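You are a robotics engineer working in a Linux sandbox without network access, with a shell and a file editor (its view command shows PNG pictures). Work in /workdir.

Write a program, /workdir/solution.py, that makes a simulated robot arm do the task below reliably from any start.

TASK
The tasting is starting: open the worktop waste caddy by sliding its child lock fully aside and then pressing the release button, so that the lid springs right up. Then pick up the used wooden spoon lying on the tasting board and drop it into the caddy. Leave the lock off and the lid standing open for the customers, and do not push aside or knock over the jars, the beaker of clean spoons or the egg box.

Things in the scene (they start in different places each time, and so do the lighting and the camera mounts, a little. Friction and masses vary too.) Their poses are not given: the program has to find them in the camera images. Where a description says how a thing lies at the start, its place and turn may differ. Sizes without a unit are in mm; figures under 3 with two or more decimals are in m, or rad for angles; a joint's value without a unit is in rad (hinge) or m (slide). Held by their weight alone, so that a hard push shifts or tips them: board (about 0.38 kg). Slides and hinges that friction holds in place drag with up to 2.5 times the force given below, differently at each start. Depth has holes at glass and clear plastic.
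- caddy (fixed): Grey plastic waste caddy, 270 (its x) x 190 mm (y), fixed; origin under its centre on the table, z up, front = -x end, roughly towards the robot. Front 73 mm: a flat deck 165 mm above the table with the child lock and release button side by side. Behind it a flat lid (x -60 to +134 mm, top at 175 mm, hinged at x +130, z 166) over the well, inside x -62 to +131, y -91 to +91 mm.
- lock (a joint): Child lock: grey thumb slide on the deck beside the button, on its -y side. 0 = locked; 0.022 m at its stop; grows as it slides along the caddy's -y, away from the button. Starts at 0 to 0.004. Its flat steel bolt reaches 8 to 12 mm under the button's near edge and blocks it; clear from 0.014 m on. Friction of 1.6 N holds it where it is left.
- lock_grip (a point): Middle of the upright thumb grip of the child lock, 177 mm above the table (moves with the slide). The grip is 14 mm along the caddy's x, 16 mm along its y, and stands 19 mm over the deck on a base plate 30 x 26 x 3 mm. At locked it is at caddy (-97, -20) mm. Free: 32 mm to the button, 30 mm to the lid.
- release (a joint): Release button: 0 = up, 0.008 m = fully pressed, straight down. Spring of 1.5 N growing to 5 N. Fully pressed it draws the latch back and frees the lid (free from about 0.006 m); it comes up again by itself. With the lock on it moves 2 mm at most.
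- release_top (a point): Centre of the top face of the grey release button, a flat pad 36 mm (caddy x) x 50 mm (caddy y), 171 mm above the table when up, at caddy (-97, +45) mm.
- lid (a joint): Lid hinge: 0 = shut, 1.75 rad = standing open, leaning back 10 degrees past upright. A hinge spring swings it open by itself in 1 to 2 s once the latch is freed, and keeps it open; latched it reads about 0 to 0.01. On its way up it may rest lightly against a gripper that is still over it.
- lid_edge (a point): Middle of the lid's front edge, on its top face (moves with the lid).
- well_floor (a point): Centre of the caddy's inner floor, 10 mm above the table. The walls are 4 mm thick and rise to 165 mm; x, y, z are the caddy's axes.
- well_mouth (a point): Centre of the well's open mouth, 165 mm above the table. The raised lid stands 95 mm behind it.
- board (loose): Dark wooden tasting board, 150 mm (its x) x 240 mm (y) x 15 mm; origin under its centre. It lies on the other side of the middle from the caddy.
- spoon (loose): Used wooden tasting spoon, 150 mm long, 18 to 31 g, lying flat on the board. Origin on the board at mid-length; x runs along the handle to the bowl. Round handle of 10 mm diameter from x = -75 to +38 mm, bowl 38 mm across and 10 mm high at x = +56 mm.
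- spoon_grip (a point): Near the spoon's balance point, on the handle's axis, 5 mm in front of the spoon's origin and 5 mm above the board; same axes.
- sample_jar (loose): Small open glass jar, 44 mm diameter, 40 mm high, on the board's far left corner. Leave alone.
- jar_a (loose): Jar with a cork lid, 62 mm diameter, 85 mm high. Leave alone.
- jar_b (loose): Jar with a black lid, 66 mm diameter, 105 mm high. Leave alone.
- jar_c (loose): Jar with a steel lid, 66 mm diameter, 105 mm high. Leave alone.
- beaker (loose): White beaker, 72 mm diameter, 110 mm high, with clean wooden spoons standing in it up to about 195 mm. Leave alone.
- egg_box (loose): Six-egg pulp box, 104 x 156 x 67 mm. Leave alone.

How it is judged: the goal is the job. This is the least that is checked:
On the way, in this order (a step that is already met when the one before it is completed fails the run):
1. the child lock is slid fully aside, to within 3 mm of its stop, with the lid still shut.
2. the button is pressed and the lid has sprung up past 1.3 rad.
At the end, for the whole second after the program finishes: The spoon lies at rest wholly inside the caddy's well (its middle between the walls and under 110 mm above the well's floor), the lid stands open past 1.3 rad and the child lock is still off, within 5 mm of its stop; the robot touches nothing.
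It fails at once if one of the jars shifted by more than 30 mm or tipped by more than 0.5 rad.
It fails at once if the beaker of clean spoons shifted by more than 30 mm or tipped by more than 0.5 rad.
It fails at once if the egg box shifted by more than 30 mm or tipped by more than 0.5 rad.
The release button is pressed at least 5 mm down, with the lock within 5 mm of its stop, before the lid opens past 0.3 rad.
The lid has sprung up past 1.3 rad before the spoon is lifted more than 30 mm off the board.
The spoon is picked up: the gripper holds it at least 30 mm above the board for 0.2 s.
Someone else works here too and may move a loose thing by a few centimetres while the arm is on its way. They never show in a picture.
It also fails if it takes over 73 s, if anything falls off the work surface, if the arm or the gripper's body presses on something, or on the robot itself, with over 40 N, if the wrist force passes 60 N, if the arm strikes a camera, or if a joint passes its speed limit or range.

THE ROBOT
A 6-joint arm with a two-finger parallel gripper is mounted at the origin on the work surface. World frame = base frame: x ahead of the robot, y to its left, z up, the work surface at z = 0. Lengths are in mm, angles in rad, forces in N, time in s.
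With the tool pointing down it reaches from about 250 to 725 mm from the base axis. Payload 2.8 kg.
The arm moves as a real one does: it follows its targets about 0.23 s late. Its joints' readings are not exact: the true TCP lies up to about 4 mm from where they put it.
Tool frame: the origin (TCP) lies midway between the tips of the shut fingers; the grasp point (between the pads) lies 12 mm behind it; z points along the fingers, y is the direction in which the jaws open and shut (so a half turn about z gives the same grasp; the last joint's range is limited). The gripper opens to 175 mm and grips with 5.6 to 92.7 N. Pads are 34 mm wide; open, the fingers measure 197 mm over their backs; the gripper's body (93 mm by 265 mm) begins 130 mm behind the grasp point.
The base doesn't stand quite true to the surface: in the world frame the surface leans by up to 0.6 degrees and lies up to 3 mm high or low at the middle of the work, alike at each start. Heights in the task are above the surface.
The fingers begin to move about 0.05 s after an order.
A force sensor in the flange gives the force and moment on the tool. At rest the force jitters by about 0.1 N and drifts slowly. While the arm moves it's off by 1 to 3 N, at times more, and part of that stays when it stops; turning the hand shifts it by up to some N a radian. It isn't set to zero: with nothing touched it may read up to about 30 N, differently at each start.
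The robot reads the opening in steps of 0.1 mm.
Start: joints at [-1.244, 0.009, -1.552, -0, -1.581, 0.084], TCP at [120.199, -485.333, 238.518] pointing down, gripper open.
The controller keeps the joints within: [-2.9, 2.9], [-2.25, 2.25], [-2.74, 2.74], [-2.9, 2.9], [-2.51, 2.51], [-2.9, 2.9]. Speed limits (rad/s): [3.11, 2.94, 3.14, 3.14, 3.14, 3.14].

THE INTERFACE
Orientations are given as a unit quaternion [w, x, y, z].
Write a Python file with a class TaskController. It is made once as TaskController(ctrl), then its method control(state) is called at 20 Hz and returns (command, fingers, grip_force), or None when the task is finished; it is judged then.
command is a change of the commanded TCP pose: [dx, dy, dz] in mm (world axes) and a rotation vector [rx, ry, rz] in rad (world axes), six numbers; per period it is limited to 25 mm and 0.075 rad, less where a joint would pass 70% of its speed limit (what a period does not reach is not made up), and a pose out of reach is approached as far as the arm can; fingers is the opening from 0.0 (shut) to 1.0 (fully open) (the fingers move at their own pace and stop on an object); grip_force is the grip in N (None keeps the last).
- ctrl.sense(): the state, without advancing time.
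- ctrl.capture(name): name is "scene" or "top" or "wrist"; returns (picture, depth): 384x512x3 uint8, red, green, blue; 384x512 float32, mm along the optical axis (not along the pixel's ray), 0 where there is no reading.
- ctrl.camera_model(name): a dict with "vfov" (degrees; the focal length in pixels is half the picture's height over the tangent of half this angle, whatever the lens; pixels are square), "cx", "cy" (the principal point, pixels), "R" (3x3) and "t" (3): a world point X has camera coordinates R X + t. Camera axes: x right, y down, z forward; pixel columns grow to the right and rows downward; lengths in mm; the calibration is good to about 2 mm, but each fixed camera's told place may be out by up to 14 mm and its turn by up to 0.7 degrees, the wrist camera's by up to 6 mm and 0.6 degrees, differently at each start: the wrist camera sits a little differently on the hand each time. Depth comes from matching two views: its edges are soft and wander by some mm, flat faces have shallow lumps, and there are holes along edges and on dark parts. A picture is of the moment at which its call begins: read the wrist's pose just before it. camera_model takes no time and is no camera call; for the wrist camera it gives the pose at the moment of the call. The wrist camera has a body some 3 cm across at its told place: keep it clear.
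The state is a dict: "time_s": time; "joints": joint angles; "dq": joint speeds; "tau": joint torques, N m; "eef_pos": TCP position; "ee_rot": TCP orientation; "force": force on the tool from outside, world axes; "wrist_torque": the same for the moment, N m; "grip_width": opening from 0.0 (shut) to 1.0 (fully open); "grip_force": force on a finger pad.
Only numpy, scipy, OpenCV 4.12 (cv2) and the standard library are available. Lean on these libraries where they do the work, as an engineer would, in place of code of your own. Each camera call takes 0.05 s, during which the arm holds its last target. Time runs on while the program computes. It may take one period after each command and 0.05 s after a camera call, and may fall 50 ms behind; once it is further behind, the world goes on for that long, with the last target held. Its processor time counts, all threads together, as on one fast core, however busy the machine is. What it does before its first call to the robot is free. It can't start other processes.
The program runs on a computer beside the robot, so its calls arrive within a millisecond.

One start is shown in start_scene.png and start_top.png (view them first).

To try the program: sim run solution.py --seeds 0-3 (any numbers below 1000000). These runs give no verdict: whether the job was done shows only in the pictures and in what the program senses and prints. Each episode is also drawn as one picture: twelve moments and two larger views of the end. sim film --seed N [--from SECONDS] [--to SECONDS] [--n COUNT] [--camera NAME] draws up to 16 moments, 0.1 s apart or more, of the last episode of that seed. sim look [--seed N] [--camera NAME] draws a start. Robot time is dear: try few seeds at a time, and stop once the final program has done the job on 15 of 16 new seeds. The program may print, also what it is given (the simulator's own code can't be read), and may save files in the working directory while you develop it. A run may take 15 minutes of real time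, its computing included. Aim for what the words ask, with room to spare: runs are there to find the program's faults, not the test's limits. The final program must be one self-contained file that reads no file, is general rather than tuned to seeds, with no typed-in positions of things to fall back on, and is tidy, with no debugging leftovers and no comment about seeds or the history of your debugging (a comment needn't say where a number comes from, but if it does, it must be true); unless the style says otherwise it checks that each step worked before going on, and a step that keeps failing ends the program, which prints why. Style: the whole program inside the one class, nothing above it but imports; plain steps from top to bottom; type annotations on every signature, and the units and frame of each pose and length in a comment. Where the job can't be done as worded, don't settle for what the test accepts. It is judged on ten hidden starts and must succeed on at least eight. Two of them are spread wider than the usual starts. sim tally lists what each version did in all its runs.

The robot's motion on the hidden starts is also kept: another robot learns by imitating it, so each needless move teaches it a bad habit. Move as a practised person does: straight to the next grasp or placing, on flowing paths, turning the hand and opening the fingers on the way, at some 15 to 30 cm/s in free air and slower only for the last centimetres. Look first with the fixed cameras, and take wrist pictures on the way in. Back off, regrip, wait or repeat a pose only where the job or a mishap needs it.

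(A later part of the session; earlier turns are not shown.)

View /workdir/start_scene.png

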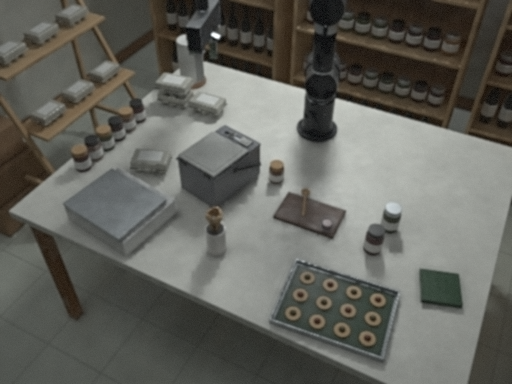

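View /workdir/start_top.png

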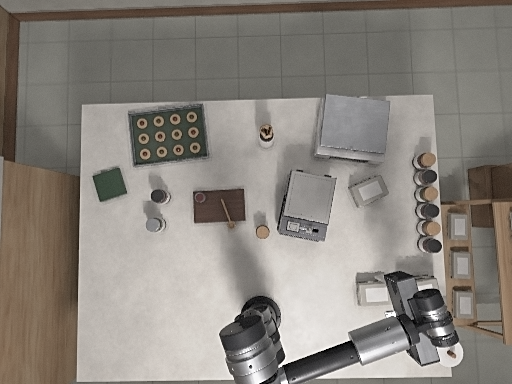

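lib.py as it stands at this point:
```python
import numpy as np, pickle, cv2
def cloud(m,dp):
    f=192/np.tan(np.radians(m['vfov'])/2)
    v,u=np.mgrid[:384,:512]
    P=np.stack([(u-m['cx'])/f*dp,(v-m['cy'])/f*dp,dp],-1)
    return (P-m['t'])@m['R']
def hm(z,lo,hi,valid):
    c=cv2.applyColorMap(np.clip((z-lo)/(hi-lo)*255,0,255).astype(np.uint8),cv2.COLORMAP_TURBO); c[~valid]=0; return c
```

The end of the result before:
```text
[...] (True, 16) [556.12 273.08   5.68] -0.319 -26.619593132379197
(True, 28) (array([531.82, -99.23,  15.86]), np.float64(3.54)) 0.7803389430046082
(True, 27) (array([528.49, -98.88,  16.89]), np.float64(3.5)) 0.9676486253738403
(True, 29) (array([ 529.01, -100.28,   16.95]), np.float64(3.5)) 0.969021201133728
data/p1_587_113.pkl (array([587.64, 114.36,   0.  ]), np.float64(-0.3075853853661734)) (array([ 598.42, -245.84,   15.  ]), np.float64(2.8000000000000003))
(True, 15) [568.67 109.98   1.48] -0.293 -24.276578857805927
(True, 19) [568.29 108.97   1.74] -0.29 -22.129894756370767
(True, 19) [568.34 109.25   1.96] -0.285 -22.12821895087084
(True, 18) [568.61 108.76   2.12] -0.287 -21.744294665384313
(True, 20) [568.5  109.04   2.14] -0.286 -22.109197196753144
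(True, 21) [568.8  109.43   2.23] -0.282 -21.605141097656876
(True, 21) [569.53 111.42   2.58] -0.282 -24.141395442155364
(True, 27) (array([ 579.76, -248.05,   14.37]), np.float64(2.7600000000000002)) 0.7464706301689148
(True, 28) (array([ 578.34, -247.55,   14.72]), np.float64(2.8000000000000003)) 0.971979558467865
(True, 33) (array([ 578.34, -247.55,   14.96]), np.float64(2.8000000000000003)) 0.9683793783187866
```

```bash
cd /workdir; cat > wrap.txt <<'E'


import pickle as _pk
_Base = TaskController
class _Rec:
    def __init__(s, c): s.c=c; s.pics=[]
    def sense(s): return s.c.sense()
    def camera_model(s,n): return s.c.camera_model(n)
    def capture(s,n):
        st=s.c.sense(); m=s.c.camera_model(n); r=s.c.capture(n); s.pics.append((n,st,m,*r)); return r
class TaskController(_Base):
    def __init__(self, ctrl):
        np.set_printoptions(precision=1,suppress=True,linewidth=170)
        self.log=[]; self.ev=[]; super().__init__(_Rec(ctrl))
    def say(self,*a):
        t=self.ctrl.sense()['time_s']; self.ev.append((t,a)); print(f'{t:5.2f}',*a)
    def control(self,s):
        try: r=super().control(s)
        except Exception:
            import traceback; print(traceback.format_exc()); r=None
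        self.log.append((s,self.position.copy(),r))
        if r is None:
            tag=f'{int(self.first[0])}_{int(self.first[1])}'; print('tag',tag)
            _pk.dump((self.log,self.ctrl.pics,self.caddy,self.spoon,self.camera_error),open(f'data/r_{tag}.pkl','wb'))
        return r
    def calibrate_wrist_camera(self):
        super().calibrate_wrist_camera(); self.first=self.caddy[0]
        self.say('top',self.caddy[0],round(self.caddy[1],2),self.spoon[0],round(self.spoon[1],2),'rel',self.in_caddy(self.spoon[0])[:2],'cal',self.camera_error)
    def measure_deck(self):
        r=super().measure_deck(); self.say('deck',r,self.caddy[0],round(self.caddy[1],3),'lock',round(float(getattr(self,'lock_y',0)),1),'from',self.in_caddy(self.state['eef_pos'])); return r
    def measure_lock(self):
        r=super().measure_lock(); self.say('lock',round(float(self.lock_y),1)); return r
    def push_to_stop(self,stop,*a,**k):
        r=yield from super().push_to_stop(stop,*a,**k); self.say('stop',r,'err',self.in_caddy(self.state['eef_pos'])-self.in_caddy(stop)); return r
    def lid_angle(self):
        r=super().lid_angle(); self.say('lid',round(r,2)); return r
    def measure_spoon(self):
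        r=super().measure_spoon(); self.say('spoon',r,self.spoon[0],round(self.spoon[1],2),round(self.score,2),'from',self.state['eef_pos']-self.over_spoon(0)); return r
    def holds_spoon(self):
        r=super().holds_spoon(); self.say('holds',round(self.state['grip_width']*175,1),round(self.state['grip_force'],1),self.state['eef_pos']-self.over_spoon(0)); return r
E
cat > go.sh <<'E'
cat solution.py wrap.txt > dbg.py; sim run dbg.py --seeds $1
E
sh go.sh 0-1
```

```text
seed 0: ran (17.6 s)
  peaks (forces smoothed over 0.04 s; joint_speed as a share of its limit): {'wrist_N': 18.49, 'joint_speed': 0.31}
  printed:
     0.10 top [568.8 270.3   0. ] -0.34 [538.5 -99.7  15. ] 3.5 rel [  94.  -359.1] cal [-0.9  1.  -2. ]
     3.55 deck True [554.8 272.6   5.4] -0.333 lock -23.9 from [-110.9  -86.9  239.5]
     5.70 stop True err [ 0.6 -1.7  0.9]
     6.55 lock -41.7
     7.70 stop True err [ 0.3 -0.2 -1.5]
     9.95 spoon True [567.8 -83.9  15.7] 3.5 0.63 from [-52.3  50.5 218.3]
    10.45 spoon True [ 527.6 -100.5   16.8] 3.5 0.96 from [ 32.4  12.8 137.3]
    10.95 spoon True [ 528.2 -101.9   16.8] 3.5 0.95 from [10.6  6.6 55.1]
    11.85 lid 1.81
    12.00 holds 9.3 25.0 [ 0.2 -0.3  2. ]
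    12.40 holds 9.3 25.0 [-2.2 -0.1 15.1]
    13.95 holds 9.3 25.0 [ 22.8 244.4 221.4]
    Done: the lock is off, the lid is open and the spoon is in the caddy.
    tag 568_270
seed 1: ran (16.7 s, 0.05 s of it while the program computed)
  peaks (forces smoothed over 0.04 s; joint_speed as a share of its limit): {'wrist_N': 22.76, 'joint_speed': 0.28}
  printed:
     0.15 top [ 546.  -144.9    0. ] 0.31 [457.6 349.8  15. ] 3.1 rel [ 68.9 497.7] cal [-0.  -4.3 -1.2]
     2.05 deck True [ 549.7 -163.3    1.1] 0.316 lock -22.9 from [-210.   -16.9  246.4]
     4.35 stop True err [ 0.1 -2.8  0.7]
     5.20 lock -42.7
     6.40 stop True err [-0.1 -0.7 -1.8]
     8.80 spoon True [462.7 328.5  21.1] 3.1 0.78 from [-10.2 -57.9 207.8]
     9.25 spoon True [461.2 327.   21. ] 3.14 0.98 from [  0.9   3.7 138.2]
     9.65 spoon True [461.2 325.5  21. ] 3.14 0.97 from [ 1.2  3.8 65.2]
    10.55 lid 1.76
    10.70 holds 9.2 25.1 [ 0.2 -0.3  2.1]
    11.10 holds 9.2 25.0 [-1.7 -1.8 14.9]
    13.05 holds 9.2 25.0 [  84.7 -361.3  212.8]
    Done: the lock is off, the lid is open and the spoon is in the caddy.
    tag 545_-144
seed 0 drawn, picture: /workdir/pics/film_13_0.png
seed 1 drawn, picture: /workdir/pics/film_13_1.png
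2 run
```

View /workdir/pics/film_13_0.png

```bash
cd /workdir; cat > show.py <<'E'
import sys
from lib import *
from scipy.spatial.transform import Rotation as Rot
np.set_printoptions(precision=1,suppress=True,linewidth=170)
log,pics,caddy,spoon,cal=pickle.load(open(f'data/r_{sys.argv[1]}.pkl','rb'))
R=Rot.from_euler('z',caddy[1]).as_matrix(); loc=lambda p:(p-caddy[0])@R
f0=log[0][0]['force']
t0,t1=map(float,sys.argv[2:4]) if len(sys.argv)>2 else (0,0)
for i,(s,p,r) in enumerate(log):
    if i and t0<=s['time_s']<=t1:
        q=log[i-1][0]; v=np.linalg.norm(s['eef_pos']-q['eef_pos'])/(s['time_s']-q['time_s'])
        print(f"{s['time_s']:.2f}",loc(s['eef_pos']),loc(p),int(v),(s['force']-f0)@R,round(s['grip_width']*175,1))
W=[p[3][...,::-1].copy() for p in pics]
for w,p in zip(W,pics): cv2.putText(w,f"{p[1]['time_s']:.2f}",(5,20),0,.6,(0,255,255),2)
W=W[2:]
while len(W)%4: W.append(W[0]*0)
cv2.imwrite('a.png',np.vstack([np.hstack(W[i:i+4]) for i in range(0,len(W),4)]))
E
python3 show.py 568_270 3.3 17.7
```

View /workdir/a.png

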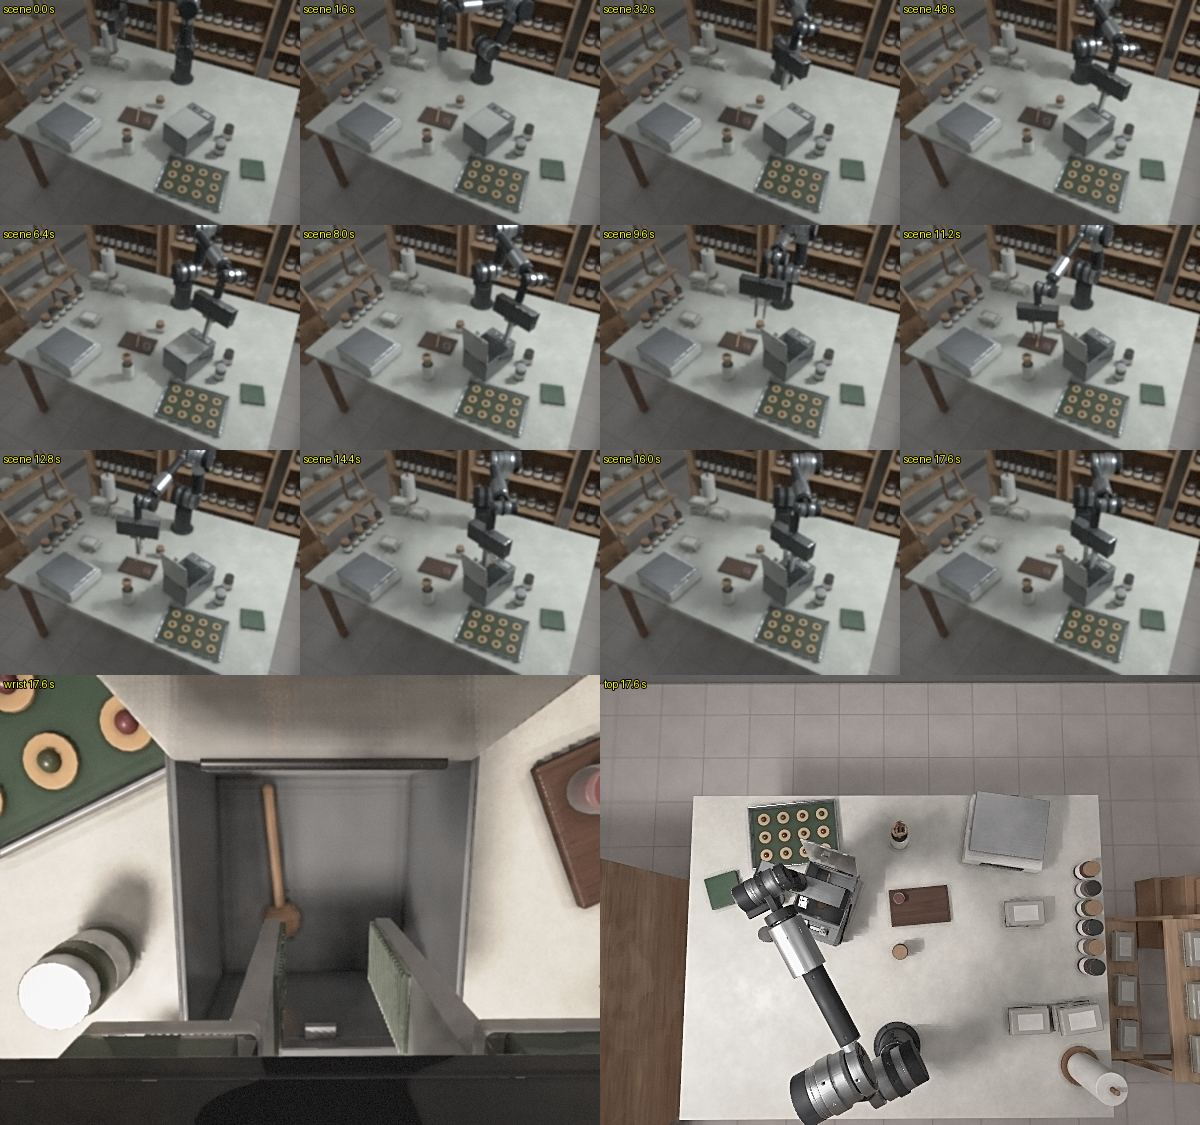

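```text
3.30 [-106.5 -138.5  240.7] [-111.3  -67.5  237.5] 259 [-7.2 -5.8 -1.9] 0.4
3.35 [-107.5 -125.6  240.4] [-112.7  -54.6  237.1] 258 [-7.4 -6.8 -1.1] 0.4
3.40 [-108.5 -112.7  240.1] [-114.2  -42.2  236.6] 259 [-8.  -6.4 -1.1] 0.4
3.45 [-109.7  -99.8  239.8] [-115.6  -30.8  236.2] 259 [-8.  -6.  -0.8] 0.4
3.50 [-110.9  -86.9  239.5] [-111.2  -13.3  232.5] 259 [-7.3 -5.2 -2.3] 0.4
3.60 [-113.7  -61.9  238.6] [-104.7   -6.4  227. ] 251 [-8.8 -4.9 -2.5] 0.4
3.65 [-114.9  -51.3  237.9] [-99.   -2.2 219.9] 213 [-9.4 -6.3 -2.3] 0.4
3.70 [-115.   -41.1  237.1] [-94.9   0.  212.1] 204 [-9.4 -6.9 -0.9] 0.4
3.75 [-113.3  -30.7  235.5] [-92.4   1.2 204.6] 211 [-9.3 -5.6 -0.9] 0.4
3.80 [-110.3  -21.6  232.2] [-91.1   1.7 197.7] 204 [-8.4 -5.3  0.2] 0.4
3.85 [-106.6  -14.4  227. ] [-90.4   2.  191.7] 190 [-7.1 -5.5 -0.4] 0.4
3.90 [-103.7   -8.9  220.6] [-90.1   2.1 186.7] 178 [-7.5 -5.6 -2. ] 0.4
3.95 [-101.2   -5.   213.8] [-90.    2.1 182.6] 165 [-8.5 -5.4 -3. ] 0.4
4.00 [-98.4  -1.9 208. ] [-90.    2.1 179.6] 142 [-9.1 -5.3 -1.9] 0.4
4.05 [-95.7   0.2 202.7] [-90.    2.1 177.6] 126 [-7.6 -5.6 -1.6] 0.4
4.10 [-93.9   1.2 197.3] [-90.    2.1 176.5] 115 [-7.5 -6.3 -1.8] 0.4
4.15 [-92.7   1.5 192.3] [-90.    2.1 176.1] 104 [-8.  -6.2 -2.1] 0.4
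4.20 [-91.9   1.5 187.9] [-90.    2.1 176. ] 88 [-7.7 -6.3 -1.7] 0.4
4.25 [-91.3   1.5 184.5] [-90.    2.1 176. ] 69 [-7.7 -6.5 -1.9] 0.4
4.30 [-90.9   1.5 182. ] [-90.    2.1 176. ] 49 [-7.9 -6.3 -2. ] 0.4
4.35 [-90.6   1.6 180.4] [-90.    2.1 176. ] 34 [-8.  -6.7 -2.2] 0.4
4.40 [-90.3   1.7 179.3] [-90.    0.6 176. ] 22 [-8.7 -6.4 -1.7] 0.4
4.45 [-90.1   1.9 178.6] [-90.   -1.9 176. ] 14 [-8.2 -6.1 -2. ] 0.4
4.50 [-90.    1.9 178.1] [-90.   -4.4 176. ] 10 [-8.  -6.  -1.5] 0.4
4.55 [-89.9   1.6 177.5] [-90.   -6.9 176. ] 12 [-8.1 -5.5 -1. ] 0.4
4.60 [-89.9   0.7 176.4] [-90.   -9.4 176. ] 29 [-8.  -5.3 -1.7] 0.4
4.65 [-90.   -1.  175.2] [-90.  -11.9 176. ] 41 [-8.  -5.4 -2.3] 0.4
4.70 [-90.1  -3.1 174.6] [-90.  -14.4 176. ] 42 [-8.4 -5.9 -1.9] 0.4
4.75 [-90.   -5.2 174.6] [-90.  -16.9 176. ] 43 [-8.  -6.5 -1.5] 0.4
4.80 [-89.8  -7.  175.1] [-90.  -18.9 176. ] 37 [-9.1 -2.8 -4.8] 0.4
4.85 [-89.6  -8.9 175.6] [-90.  -19.7 176. ] 39 [-8.2 -2.8 -4.9] 0.4
4.90 [-89.5 -11.3 176.1] [-90.  -20.4 176. ] 47 [-8.1 -2.5 -4.7] 0.4
4.95 [-89.4 -13.7 176.4] [-90. -21. 176.] 48 [-8.2 -2.4 -4.8] 0.4
5.00 [-89.4 -15.8 176.7] [-90.  -21.6 176. ] 42 [-8.4 -3.  -4.5] 0.4
5.05 [-89.3 -17.5 176.8] [-90.  -22.2 176. ] 34 [-8.8 -3.1 -4.4] 0.4
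5.10 [-89.3 -18.8 176.9] [-90.  -22.8 176. ] 25 [-9.  -3.  -4.8] 0.4
5.15 [-89.3 -19.9 176.9] [-90.  -23.4 176. ] 21 [-9.6 -3.1 -4.5] 0.4
5.20 [-89.3 -20.8 176.9] [-90. -24. 176.] 17 [-9.5 -3.2 -3.7] 0.4
5.25 [-89.3 -21.5 176.9] [-90.  -24.6 176. ] 14 [-9.5 -3.6 -3. ] 0.4
5.30 [-89.4 -22.1 176.8] [-90.  -25.2 176. ] 12 [-8.6 -2.6 -3.1] 0.4
5.35 [-89.3 -22.7 176.9] [-90.  -25.8 176. ] 11 [-8.5 -2.2 -2.1] 0.4
5.40 [-89.4 -23.4 176.8] [-90.  -26.4 176. ] 13 [-8.7 -2.4 -3. ] 0.4
5.45 [-89.4 -24.  176.8] [-90. -27. 176.] 12 [-8.2 -2.8 -2.3] 0.4
5.50 [-89.4 -24.6 176.8] [-90.  -27.6 176. ] 11 [-8.2 -3.1 -2.7] 0.4
5.55 [-89.4 -24.6 176.9] [-90.  -28.2 176. ] 1 [-7.5  0.  -2.8] 0.4
5.60 [-89.4 -24.6 176.9] [-90.  -28.8 176. ] 1 [-7.7  1.4 -4.2] 0.4
5.65 [-89.4 -24.7 176.9] [-89.4 -23.7 176.9] 0 [-7.8  3.6 -4.5] 0.4
5.70 [-89.4 -24.7 176.9] [-89.4 -22.3 177.4] 1 [-7.7  5.3 -5.4] 0.4
5.75 [-89.4 -24.7 177. ] [-89.5 -19.4 178.4] 1 [-6.6  5.2 -8.5] 0.4
5.80 [-89.4 -24.7 177. ] [-89.5 -15.1 179.7] 0 [-6.7  5.  -8.7] 0.4
5.85 [-89.3 -24.6 177.1] [-89.6  -9.3 181.3] 5 [-9.2 -2.2 -5. ] 0.4
5.90 [-89.1 -24.5 177.6] [-89.7  -2.  183.1] 11 [-8.  -7.1 -1.8] 0.4
5.95 [-88.8 -23.2 178.6] [-89.8   5.8 184.7] 32 [-7.3 -7.6 -2. ] 0.4
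6.00 [-88.5 -20.  179.9] [-89.9  13.7 186.1] 69 [-7.3 -6.9 -1.5] 0.4
6.05 [-88.4 -15.2 181.4] [-89.9  21.3 187.1] 100 [-8.2 -7.5 -1.7] 0.4
6.10 [-88.4  -9.3 182.8] [-90.   28.  187.6] 121 [-8.  -6.4 -1.4] 0.4
6.15 [-88.6  -2.7 184.2] [-90.   33.7 187.6] 135 [-8.1 -6.8 -1.5] 0.4
6.20 [-88.7   4.3 185.3] [-90.   38.3 187.1] 140 [-8.1 -6.8 -1.3] 0.4
6.25 [-88.8  11.4 186.3] [-90.   41.8 186. ] 142 [-8.7 -6.8 -1.4] 0.4
6.30 [-88.9  18.1 186.9] [-90.   44.  184.5] 135 [-8.6 -7.  -1.4] 0.4
6.35 [-89.   24.3 187.1] [-90.   44.9 183.1] 124 [-8.3 -6.1 -0.8] 0.4
6.40 [-89.   29.8 187. ] [-90.   45.  182.4] 109 [-8.2 -6.2 -1.8] 0.4
6.45 [-89.1  34.2 186.4] [-90.  45. 182.] 89 [-8.3 -5.6 -1.6] 0.4
6.50 [-89.3  37.6 185.4] [-90.  45. 182.] 70 [-8.5 -5.7 -1.7] 0.4
6.60 [-89.8  41.1 183.6] [-90.   45.  180.5] 39 [-8.1 -6.4 -1.9] 0.4
6.65 [-90.   41.9 183.1] [-90.   45.  178.5] 19 [-8.1 -6.4 -2.2] 0.4
6.70 [-90.1  42.4 182.9] [-90.   45.  176.5] 10 [-8.  -6.1 -1.5] 0.4
6.75 [-90.2  42.6 182.6] [-90.   45.  174.5] 6 [-7.9 -6.  -1. ] 0.4
6.80 [-90.2  42.9 182.3] [-90.   45.  172.5] 9 [-8.6 -6.8 -1.4] 0.4
6.85 [-89.8  44.  181.9] [-90.   45.  170.5] 24 [-7.6 -6.2 -0.9] 0.4
6.90 [-89.3  44.9 181.1] [-90.   45.  169.2] 26 [-8.4 -6.5 -0. ] 0.4
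6.95 [-89.3  45.2 179.3] [-90.   45.  168.5] 35 [-8.4 -6.2 -0.7] 0.4
7.00 [-89.4  45.1 177.1] [-90.   45.  167.9] 45 [-8.4 -5.9 -1.4] 0.4
7.05 [-89.6  44.9 174.8] [-90.   45.  167.3] 45 [-7.9 -6.7 -1.5] 0.4
7.10 [-89.7  44.7 172.9] [-90.   45.  166.7] 39 [-8.3 -5.9 -1.5] 0.4
7.15 [-89.7  44.7 171.5] [-90.   45.  166.1] 27 [-8.7 -6.2  0.5] 0.4
7.20 [-89.7  44.7 170.5] [-90.   45.  165.5] 19 [-8.8 -6.2  0.9] 0.4
7.25 [-89.7  44.7 169.7] [-90.   45.  164.9] 16 [-8.9 -6.6  1. ] 0.4
7.30 [-89.7  44.7 168.9] [-90.   45.  164.3] 15 [-8.7 -6.7  1.7] 0.4
7.35 [-89.7  44.7 168.2] [-90.   45.  163.7] 14 [-8.6 -6.5  2.5] 0.4
7.40 [-89.7  44.8 167.5] [-90.   45.  163.1] 14 [-8.8 -7.1  2.5] 0.4
7.45 [-89.8  44.8 166.7] [-90.   45.  162.5] 16 [-8.4 -6.4  0.5] 0.4
7.50 [-89.8  44.8 166. ] [-90.   45.  161.9] 13 [-8.5 -7.   2.6] 0.4
7.55 [-89.7  44.8 165.4] [-90.   45.  161.3] 11 [-8.7 -6.8  3.3] 0.4
7.60 [-89.8  44.8 164.8] [-90.   45.  160.7] 12 [-8.5 -7.   3.3] 0.4
7.65 [-89.7  44.8 164.4] [-89.7  44.8 165.4] 7 [-11.2  -7.6  11.9] 0.4
7.70 [-89.7  44.8 164.3] [-89.7  44.8 166.9] 2 [-12.3  -8.6  15.2] 0.4
7.75 [-89.7  44.9 164.3] [-89.7  44.8 169.9] 1 [-12.7  -8.6  16.1] 0.4
7.80 [-89.7  44.8 164.3] [-89.8  44.9 174.4] 0 [-12.3  -8.4  16.3] 0.4
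7.85 [-89.7  44.9 164.4] [-89.8  44.9 180.4] 0 [-12.7  -9.4  14.8] 0.4
7.90 [-89.7  44.8 164.7] [-89.9  44.9 187.9] 7 [-10.2  -6.4   2. ] 0.4
7.95 [-89.7  44.7 166. ] [-90.   45.  196.2] 25 [-9.8 -5.   1. ] 0.4
8.00 [-89.7  44.6 168.6] [-90.1  45.  203.7] 51 [-9.8 -4.3 -0.6] 0.4
8.05 [-89.6  44.3 172.7] [-90.1  43.5 217.1] 82 [-8.1 -4.6 -3.2] 0.4
8.15 [-89.5  44.  185.1] [-89.6  37.5 225.6] 124 [-8.7 -6.9 -1.9] 0.4
8.20 [-89.1  44.4 191.9] [-88.2  27.4 231.9] 137 [-8.2 -5.9 -2.3] 6.0
8.25 [-89.7  44.3 199. ] [-86.2  15.4 236.5] 141 [-7.8 -6.2 -2.4] 16.2
8.30 [-90.5  43.4 206.5] [-83.7   3.1 239.8] 152 [-8.3 -4.7 -2.3] 27.9
8.35 [-90.5  40.3 214. ] [-80.9  -9.3 242.3] 161 [-9.3 -5.5 -0.9] 38.1
8.40 [-89.6  34.7 221.1] [-77.7 -21.8 244.3] 181 [-9.  -5.3 -2.5] 41.9
8.45 [-87.7  27.4 228.2] [-74.3 -34.2 246. ] 208 [-9.6 -5.3 -0.6] 43.3
8.50 [-85.5  18.2 234.1] [-70.6 -46.6 247.3] 223 [-8.8 -5.3 -0.9] 43.8
8.55 [-83.    7.4 238.7] [-66.7 -58.9 248.4] 239 [-8.8 -6.6 -1.4] 43.9
8.60 [-80.2  -4.1 242.2] [-62.6 -71.2 249.3] 247 [-8.5 -7.3 -1.6] 43.9
8.65 [-77.1 -16.  245. ] [-58.3 -83.5 250. ] 252 [-8.4 -8.9 -2.2] 44.1
8.70 [-73.7 -28.2 247.3] [-53.7 -95.7 250.6] 256 [-8.8 -8.1 -0.9] 44.1
8.75 [-70.  -40.4 249.1] [ -49.  -107.8  250.9] 256 [-8.3 -7.  -1.2] 44.1
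8.80 [-66.1 -52.6 250.5] [ -44.1 -119.8  251.1] 258 [-8.7 -7.4 -1.7] 44.1
8.85 [-62.  -64.8 251.7] [ -39.1 -131.8  251.2] 259 [-10.1  -7.9  -2.2] 44.1
8.90 [-57.7 -77.1 252.5] [ -33.8 -143.7  251.1] 260 [-9.1 -9.1 -1.7] 44.1
8.95 [-53.2 -89.2 253.2] [ -28.4 -155.5  250.9] 259 [-10.7  -9.9  -1.6] 44.1
9.00 [ -48.5 -101.4  253.7] [ -22.9 -167.2  250.5] 260 [-9.4 -9.6 -0.4] 44.1
9.05 [ -43.6 -113.4  253.9] [ -17.2 -178.9  249.9] 259 [-10.  -10.1  -0.9] 44.1
9.10 [ -38.6 -125.4  254.1] [ -11.3 -190.5  249.2] 260 [-10.   -9.4  -1.1] 44.1
9.15 [ -33.3 -137.3  254. ] [  -5.3 -202.   248.3] 260 [-9.  -9.2 -0.7] 44.1
9.20 [ -27.9 -149.1  253.8] [   0.9 -213.4  247.2] 260 [ -9.1 -10.3  -1.5] 44.1
9.25 [ -22.4 -160.9  253.5] [   7.2 -224.6  245.9] 260 [-9.5 -9.9 -0.7] 44.1
9.30 [ -16.7 -172.6  253. ] [  13.7 -235.8  244.4] 260 [ -9.6 -10.5  -1.4] 44.1
9.35 [ -10.8 -184.2  252.5] [  20.2 -246.9  242.6] 259 [-8.6 -9.8 -0.8] 44.1
9.40 [  -5.1 -195.9  251.9] [  26.9 -257.9  240.6] 261 [-10.2 -11.    1. ] 44.1
9.45 [   0.5 -207.7  250.6] [  33.8 -268.7  238.2] 261 [ -9.6 -10.7  -0. ] 44.1
9.50 [   6.4 -219.1  249.2] [  40.7 -279.3  235.6] 259 [-10.5 -11.2  -0.6] 44.1
9.55 [  12.8 -230.3  247.7] [  47.8 -289.8  232.5] 259 [ -9.4 -11.   -1. ] 44.1
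9.60 [  19.4 -241.4  246. ] [  54.9 -300.1  228.9] 259 [ -8.1 -11.7   0.9] 44.1
9.65 [  26.1 -252.3  244.1] [  62.  -310.1  224.8] 259 [ -8.5 -12.4   0.1] 44.1
9.70 [  32.8 -263.1  241.8] [  69.2 -319.9  220.1] 258 [ -9.3 -11.5  -0.4] 44.1
9.75 [  39.5 -273.8  239.1] [  76.3 -329.2  214.4] 258 [ -9.5 -12.8  -0.2] 44.1
9.80 [  46.  -284.5  236.1] [  83.3 -337.9  207.8] 257 [ -9.5 -11.9   0.2] 44.1
9.85 [  52.2 -295.1  232.6] [  89.8 -345.8  199.8] 255 [ -9.9 -12.7   0.8] 44.1
9.90 [  59.1 -305.2  228.5] [ 100.2 -352.4  185. ] 256 [-10.6 -12.5  -0.2] 44.1
10.00 [  73.  -323.8  218.1] [ 107.1 -351.6  174.1] 254 [ -8.4 -13.2  -0.8] 44.1
10.05 [  78.7 -331.5  212.5] [ 113.  -348.5  162.9] 222 [ -9.8 -13.2   0.1] 44.1
10.10 [  84.8 -337.7  206.2] [ 117.6 -344.6  151.4] 213 [ -9.  -14.3   1.3] 44.1
10.15 [  91.3 -342.3  198.6] [ 121. -341.  140.] 220 [ -9.4 -14.    0.4] 44.1
10.20 [  97.8 -345.   189.7] [ 123.2 -338.3  129.1] 227 [ -9.5 -14.7   0.5] 44.1
10.25 [ 103.9 -345.7  179.7] [ 124.4 -336.6  118.9] 234 [-10.1 -14.9   1.1] 44.1
10.30 [ 109.3 -344.9  169.1] [ 124.9 -335.9  109.5] 238 [ -8.6 -15.   -0. ] 44.1
10.35 [ 114.5 -343.3  158.9] [ 125.  -335.8  100.9] 231 [ -8.2 -14.1  -0.3] 44.1
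10.40 [ 118.9 -342.   148.7] [ 120.9 -339.4   87.3] 223 [ -8.7 -13.4   0.6] 44.1
10.50 [ 123.3 -339.6  128.5] [ 114.5 -345.    79.6] 208 [ -8.1 -13.5  -0.3] 44.1
10.55 [ 124.1 -339.   119.9] [ 108.2 -350.7   73.4] 171 [ -8.2 -13.    0.4] 44.1
10.60 [ 124.3 -338.8  111.9] [ 102.5 -355.7   67.6] 161 [ -6.8 -13.4   1. ] 44.1
10.65 [ 122.7 -339.4  103.4] [  97.9 -359.8   61.7] 173 [ -6.4 -12.5   2.7] 44.1
10.70 [ 118.9 -341.4   94.2] [  94.7 -362.7   55.6] 202 [ -6.8 -12.4   0.8] 44.1
10.75 [ 114.  -344.9   85.9] [  92.9 -364.2   49.5] 205 [ -8.9 -13.9  -0.1] 44.1
10.80 [ 109.  -348.9   78.7] [  92.4 -364.7   44. ] 192 [ -9.6 -14.7  -0.5] 44.1
10.85 [ 104.8 -352.8   72.4] [  92.4 -364.7   39. ] 170 [ -9.7 -14.5  -0.7] 44.1
10.90 [ 101.3 -356.2   66.5] [  92.6 -365.    31.5] 152 [ -8.8 -14.2   0.1] 44.1
11.00 [  96.8 -360.6   55.2] [  92.9 -365.4   26.5] 129 [ -8.9 -13.9  -0.9] 44.1
11.05 [  95.6 -361.9   50.4] [  93.2 -365.6   21.7] 101 [ -8.9 -13.5  -0.3] 44.1
11.10 [  95.3 -362.6   46.4] [  93.3 -365.8   18.1] 83 [ -9.1 -14.6   0.3] 44.1
11.15 [  95.4 -363.3   41.9] [  93.4 -365.8   15.4] 90 [ -9.5 -13.8   0.1] 44.1
11.20 [  95.3 -363.9   36.8] [  93.4 -365.8   13.7] 102 [ -9.6 -13.3  -0. ] 44.1
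11.25 [  94.9 -364.5   31.5] [  93.4 -365.8   13. ] 107 [ -9.1 -13.6   0. ] 44.1
11.30 [  94.3 -365.    26.5] [  93.4 -365.8   12.6] 100 [ -9.3 -14.2  -0. ] 44.1
11.35 [  93.9 -365.4   22.3] [  93.4 -365.8   12.6] 84 [ -9.5 -13.8  -0.6] 44.1
11.40 [  93.5 -365.7   19.1] [  93.4 -365.8   12.6] 64 [ -9.1 -14.   -0.4] 44.1
11.45 [  93.4 -365.9   16.9] [  93.4 -365.8   12.6] 43 [ -9.2 -13.8  -0.8] 44.1
11.50 [  93.5 -366.    15.6] [  93.4 -365.8   12.6] 26 [ -9.3 -13.5  -0.9] 44.1
11.55 [  93.6 -366.    14.8] [  93.4 -365.8   12.6] 15 [ -8.9 -13.2   0. ] 44.1
11.60 [  93.7 -366.    14.4] [  93.4 -365.8   12.6] 8 [ -9.3 -13.6   0.1] 44.1
11.65 [  93.9 -366.    14.2] [  93.4 -365.8   12.6] 5 [ -9.2 -13.3   0.4] 44.1
11.70 [  93.9 -366.    14. ] [  93.4 -365.8   12.6] 3 [ -9.1 -13.7  -0. ] 44.1
11.75 [  93.8 -366.    13.8] [  93.4 -365.8   12.6] 3 [ -8.8 -13.8   0.3] 44.1
11.80 [  93.8 -366.1   13.7] [  93.4 -365.8   12.6] 2 [ -8.8 -13.3   0.5] 44.1
11.90 [  93.7 -366.1   13.5] [  93.4 -365.8   12.6] 2 [ -8.7 -13.6   0. ] 28.3
11.95 [  93.7 -366.1   13.4] [  93.4 -365.8   12.6] 2 [ -8.7 -13.6  -0.2] 16.6
12.00 [  93.7 -366.1   13.4] [  93.4 -365.8   14.1] 0 [ -9.3 -13.5   2.1] 9.3
12.05 [  93.7 -366.1   13.3] [  93.4 -365.8   17.1] 0 [ -9.5 -13.6   2.1] 9.3
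12.10 [  93.7 -366.1   13.4] [  93.4 -365.8   21.6] 0 [ -9.3 -13.8   1.9] 9.3
12.15 [  93.7 -366.1   13.4] [  93.4 -365.8   27.6] 0 [ -9.2 -13.5   2.2] 9.3
12.20 [  93.7 -366.1   13.4] [  93.4 -365.8   35.1] 0 [ -8.7 -13.3   2.2] 9.3
12.25 [  92.7 -366.3   13.7] [  93.4 -365.8   44.1] 20 [ -8.7 -13.   -1.6] 9.3
12.30 [  91.2 -366.6   15.7] [  93.4 -365.8   54.6] 50 [-10.  -13.5  -2.6] 9.3
12.35 [  90.8 -366.7   20. ] [  93.4 -365.8   66.6] 87 [ -9.2 -13.2  -2.5] 9.3
12.40 [  91.3 -366.6   26.5] [  93.3 -365.7   79.6] 129 [-10.1 -13.6  -2.6] 9.3
12.45 [  92.1 -366.4   34.6] [  93.  -365.1   92.5] 164 [-10.1 -13.9  -1. ] 9.3
12.50 [  92.8 -366.3   44.1] [  92.4 -363.7  105.5] 188 [ -9.1 -12.8  -1.5] 9.3
12.55 [  93.2 -366.2   54.4] [  91.5 -361.5  118.2] 206 [ -9.4 -12.9  -0.7] 9.3
12.60 [  93.5 -366.1   65.5] [  90.1 -358.3  130.7] 222 [ -8.8 -12.5  -0.7] 9.3
12.65 [  93.6 -366.1   77.2] [  88.3 -354.   142.9] 235 [ -8.9 -13.   -0.7] 9.3
12.70 [  93.5 -365.9   89.4] [  86.2 -348.6  154.5] 243 [ -8.8 -14.6  -1. ] 9.3
12.75 [  93.2 -364.9  101.8] [  83.6 -342.1  165.4] 248 [ -9.9 -14.6   0. ] 9.3
12.80 [  92.4 -362.9  114.2] [  80.7 -334.4  175.6] 251 [ -9.6 -13.3  -0.5] 9.3
12.85 [  91.2 -359.8  126.4] [  77.6 -325.8  184.8] 253 [ -9.8 -13.6  -0.3] 9.3
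12.90 [  89.7 -355.7  138.3] [  74.2 -316.4  193. ] 254 [ -9.3 -13.   -0.8] 9.3
12.95 [  87.8 -350.5  149.8] [  70.8 -306.2  200.3] 254 [ -9.  -13.7   0.3] 9.3
13.00 [  85.5 -344.2  160.6] [  67.2 -295.4  206.7] 254 [ -8.5 -13.4  -0. ] 9.3
13.05 [  82.9 -337.   170.8] [  63.7 -284.1  212.1] 254 [ -8.8 -12.9   0.2] 9.3
13.10 [  80.1 -328.8  180.1] [  60.2 -272.5  216.7] 254 [ -9.2 -11.2  -0.7] 9.3
13.15 [  77.  -319.8  188.6] [  56.9 -260.6  220.6] 255 [ -8.2 -11.9  -0.1] 9.3
13.20 [  73.8 -310.   196.2] [  53.6 -248.4  223.7] 255 [ -9.4 -11.5   0.7] 9.3
13.25 [  70.5 -299.7  202.9] [  50.4 -236.   226.3] 255 [ -9.3 -10.9   0.1] 9.3
13.30 [  67.1 -288.8  208.7] [  47.5 -223.5  228.3] 256 [ -8.5 -10.8  -0.9] 9.3
13.35 [  63.8 -277.5  213.8] [  44.7 -210.9  229.8] 256 [ -8.3 -10.3  -0.5] 9.3
13.40 [  60.5 -265.8  218.7] [  42.  -198.2  230.8] 262 [ -9.2 -10.1  -0.5] 9.3
13.45 [  57.4 -253.8  223.3] [  39.6 -185.5  231.4] 263 [-10.1  -9.2   1.6] 9.3
13.50 [  54.4 -241.6  226.8] [  37.5 -172.7  231.6] 261 [-9.9 -9.4 -0. ] 9.3
13.55 [  51.5 -229.2  229.4] [  35.5 -159.8  231.5] 259 [-9.8 -8.9  0. ] 9.3
13.60 [  48.7 -216.7  231.3] [  33.8 -146.9  231.1] 258 [-9.6 -9.1 -1. ] 9.3
13.65 [  46.1 -204.1  232.6] [  32.4 -134.   230.4] 258 [-10.   -8.9  -0.6] 9.3
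13.70 [  43.6 -191.5  233.4] [  31.2 -121.1  229.5] 257 [-9.1 -8.8 -0.4] 9.3
13.75 [  41.4 -178.8  233.9] [  30.3 -108.2  228.3] 258 [-9.7 -8.1  0.1] 9.3
13.80 [  39.4 -165.9  234.1] [ 29.7 -95.3 226.9] 259 [-9.4 -9.6  0.7] 9.3
13.85 [  37.7 -153.1  233.9] [ 29.5 -83.1 225.4] 258 [-9.7 -8.   0.3] 9.3
13.90 [  36.2 -140.2  233.5] [ 29.5 -71.7 223.9] 259 [-9.7 -8.7  0.1] 9.3
13.95 [  35.1 -127.4  232.8] [ 29.4 -58.9 222.1] 258 [-10.3  -7.9   0.3] 9.3
14.00 [  34.1 -114.6  231.8] [ 29.4 -46.1 219.8] 256 [-9.2 -6.4  0.8] 9.3
14.05 [  33.4 -102.1  230.6] [ 29.4 -33.6 216. ] 251 [-9.6 -6.4 -0.2] 9.3
14.10 [ 33.  -89.8 229.3] [ 29.4 -22.2 209.8] 249 [-9.4 -6.6  1.2] 9.3
14.15 [ 32.7 -77.3 227.8] [ 29.4 -13.1 200.7] 251 [-9.3 -5.7 -0.1] 9.3
14.20 [ 32.6 -64.8 225.7] [ 29.5  -7.3 190.2] 253 [-8.5 -6.1  0.3] 9.3
14.25 [ 32.1 -52.9 222.6] [ 29.5  -4.  179.8] 244 [-7.7 -5.8  0.9] 9.3
14.30 [ 31.4 -42.  217.8] [ 29.5  -2.1 170. ] 239 [-8.9 -5.4  1.5] 9.3
14.35 [ 31.3 -31.7 211.1] [ 29.5  -1.  161.1] 244 [-8.2 -4.9  1.1] 9.3
14.40 [ 31.1 -23.3 202.9] [ 29.5  -0.5 153.2] 234 [-7.4 -5.7  0.2] 9.3
14.45 [ 31.1 -16.6 194.2] [ 29.5  -0.2 146.2] 219 [-8.9 -5.4 -0.9] 9.3
14.50 [ 31.4 -11.1 185.7] [ 29.5  -0.1 140.3] 203 [-8.3 -4.3  0.8] 9.3
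14.55 [ 31.3  -7.4 176.8] [ 29.5  -0.  135.3] 191 [-8.2 -5.2 -0.4] 9.3
14.60 [ 31.   -5.1 168.2] [ 29.5  -0.  131.4] 178 [-8.5 -5.2 -0.3] 9.3
14.65 [ 30.7  -3.7 160. ] [ 29.5  -0.  128.4] 165 [-8.6 -6.2 -0.6] 9.3
14.70 [ 30.4  -2.7 152.7] [ 29.5  -0.  126.4] 147 [-8.3 -6.1 -1. ] 9.3
14.75 [ 30.1  -2.  146.3] [ 29.5  -0.  125.5] 128 [-8.6 -6.6 -0.8] 9.3
14.80 [ 29.9  -1.5 140.9] [ 29.5  -0.  125. ] 109 [-8.5 -6.4 -0.6] 9.3
14.85 [ 29.8  -1.2 136.6] [ 29.5  -0.  125. ] 87 [-8.7 -6.5 -1. ] 9.3
14.90 [ 29.6  -0.9 133.2] [ 29.5  -0.  125. ] 67 [-8.8 -6.7 -1. ] 9.3
14.95 [ 29.6  -0.6 130.8] [ 29.5  -0.  125. ] 49 [-8.7 -6.4 -1. ] 9.3
15.00 [ 29.5  -0.4 129.1] [ 29.5  -0.  125. ] 33 [-8.7 -6.5 -0.8] 9.3
15.05 [ 29.6  -0.3 128.1] [ 29.5  -0.  125. ] 21 [-8.4 -6.6  0.1] 9.3
15.10 [ 29.7  -0.2 127.4] [ 29.5  -0.  125. ] 13 [-8.4 -5.8  0.4] 14.7
15.15 [ 29.8  -0.1 127. ] [ 29.5  -0.  125. ] 8 [-9.2 -6.4  0.1] 24.9
15.20 [ 29.8  -0.1 126.7] [ 29.5  -0.  125. ] 6 [-8.7 -6.8  0.3] 36.0
15.25 [ 29.8  -0.1 126.5] [ 29.5  -0.  126.5] 5 [-8.6 -6.2  0.6] 41.2
15.30 [ 29.8  -0.1 126.3] [ 29.5  -0.  129.5] 3 [-8.4 -6.4  0.2] 43.1
15.35 [ 29.7  -0.1 126.1] [ 29.5  -0.  134. ] 3 [-8.5 -6.8  0.3] 43.6
15.40 [ 29.7  -0.1 126.1] [ 29.5  -0.  140. ] 0 [-8.6 -6.4  0.3] 43.9
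15.45 [ 29.8  -0.1 126.2] [ 29.5  -0.  147.5] 0 [-8.5 -6.3  0.1] 43.9
15.50 [ 29.5  -0.4 126.8] [ 29.5  -0.  156.5] 14 [-8.  -6.6 -1. ] 43.9
15.55 [ 29.1  -0.9 129. ] [ 29.5  -0.  167. ] 46 [-8.5 -7.3 -1.9] 44.1
15.60 [ 28.9  -1.1 132.9] [ 29.5  -0.  177.3] 77 [-7.9 -6.9 -1.6] 44.1
15.65 [ 28.9  -1.  138.7] [ 29.5  -0.  186.5] 115 [-7.3 -6.9 -2.4] 44.1
15.70 [ 29.1  -0.8 146.3] [ 29.5  -0.  194.7] 153 [-8.5 -6.2 -1.3] 44.1
15.75 [ 29.5  -0.4 155.4] [ 29.5  -0.  202. ] 181 [-7.5 -6.4 -1. ] 44.1
15.80 [ 29.9  -0.  164.8] [ 29.5  -0.  208.2] 188 [-8.5 -5.7 -0.4] 44.1
15.85 [ 30.1   0.2 174. ] [ 29.5  -0.  213.4] 183 [-8.4 -5.9 -0. ] 44.1
15.90 [ 30.3   0.4 182.6] [ 29.5   0.  217.7] 173 [-8.  -5.9 -0.3] 44.1
15.95 [ 30.3   0.5 190.5] [ 29.5  -0.  220.9] 157 [-8.4 -5.7  0. ] 44.1
16.00 [ 30.3   0.5 197.7] [ 29.5  -0.  223.1] 143 [-8.4 -6.2  0.7] 44.1
16.05 [ 30.2   0.4 204. ] [ 29.5  -0.  224.4] 125 [-8.4 -6.8  0.1] 44.1
16.10 [ 30.2   0.3 209.5] [ 29.5  -0.  224.8] 109 [-8.  -5.7  0.4] 44.1
16.15 [ 30.2   0.1 214. ] [ 29.5  -0.  225. ] 91 [-8.2 -6.3 -0.2] 44.1
16.20 [ 30.1   0.1 217.6] [ 29.5  -0.  225. ] 71 [-8.2 -6.6 -0.2] 44.1
16.25 [ 30.   -0.  220.3] [ 29.5  -0.  225. ] 53 [-8.1 -6.5  0.2] 44.1
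```

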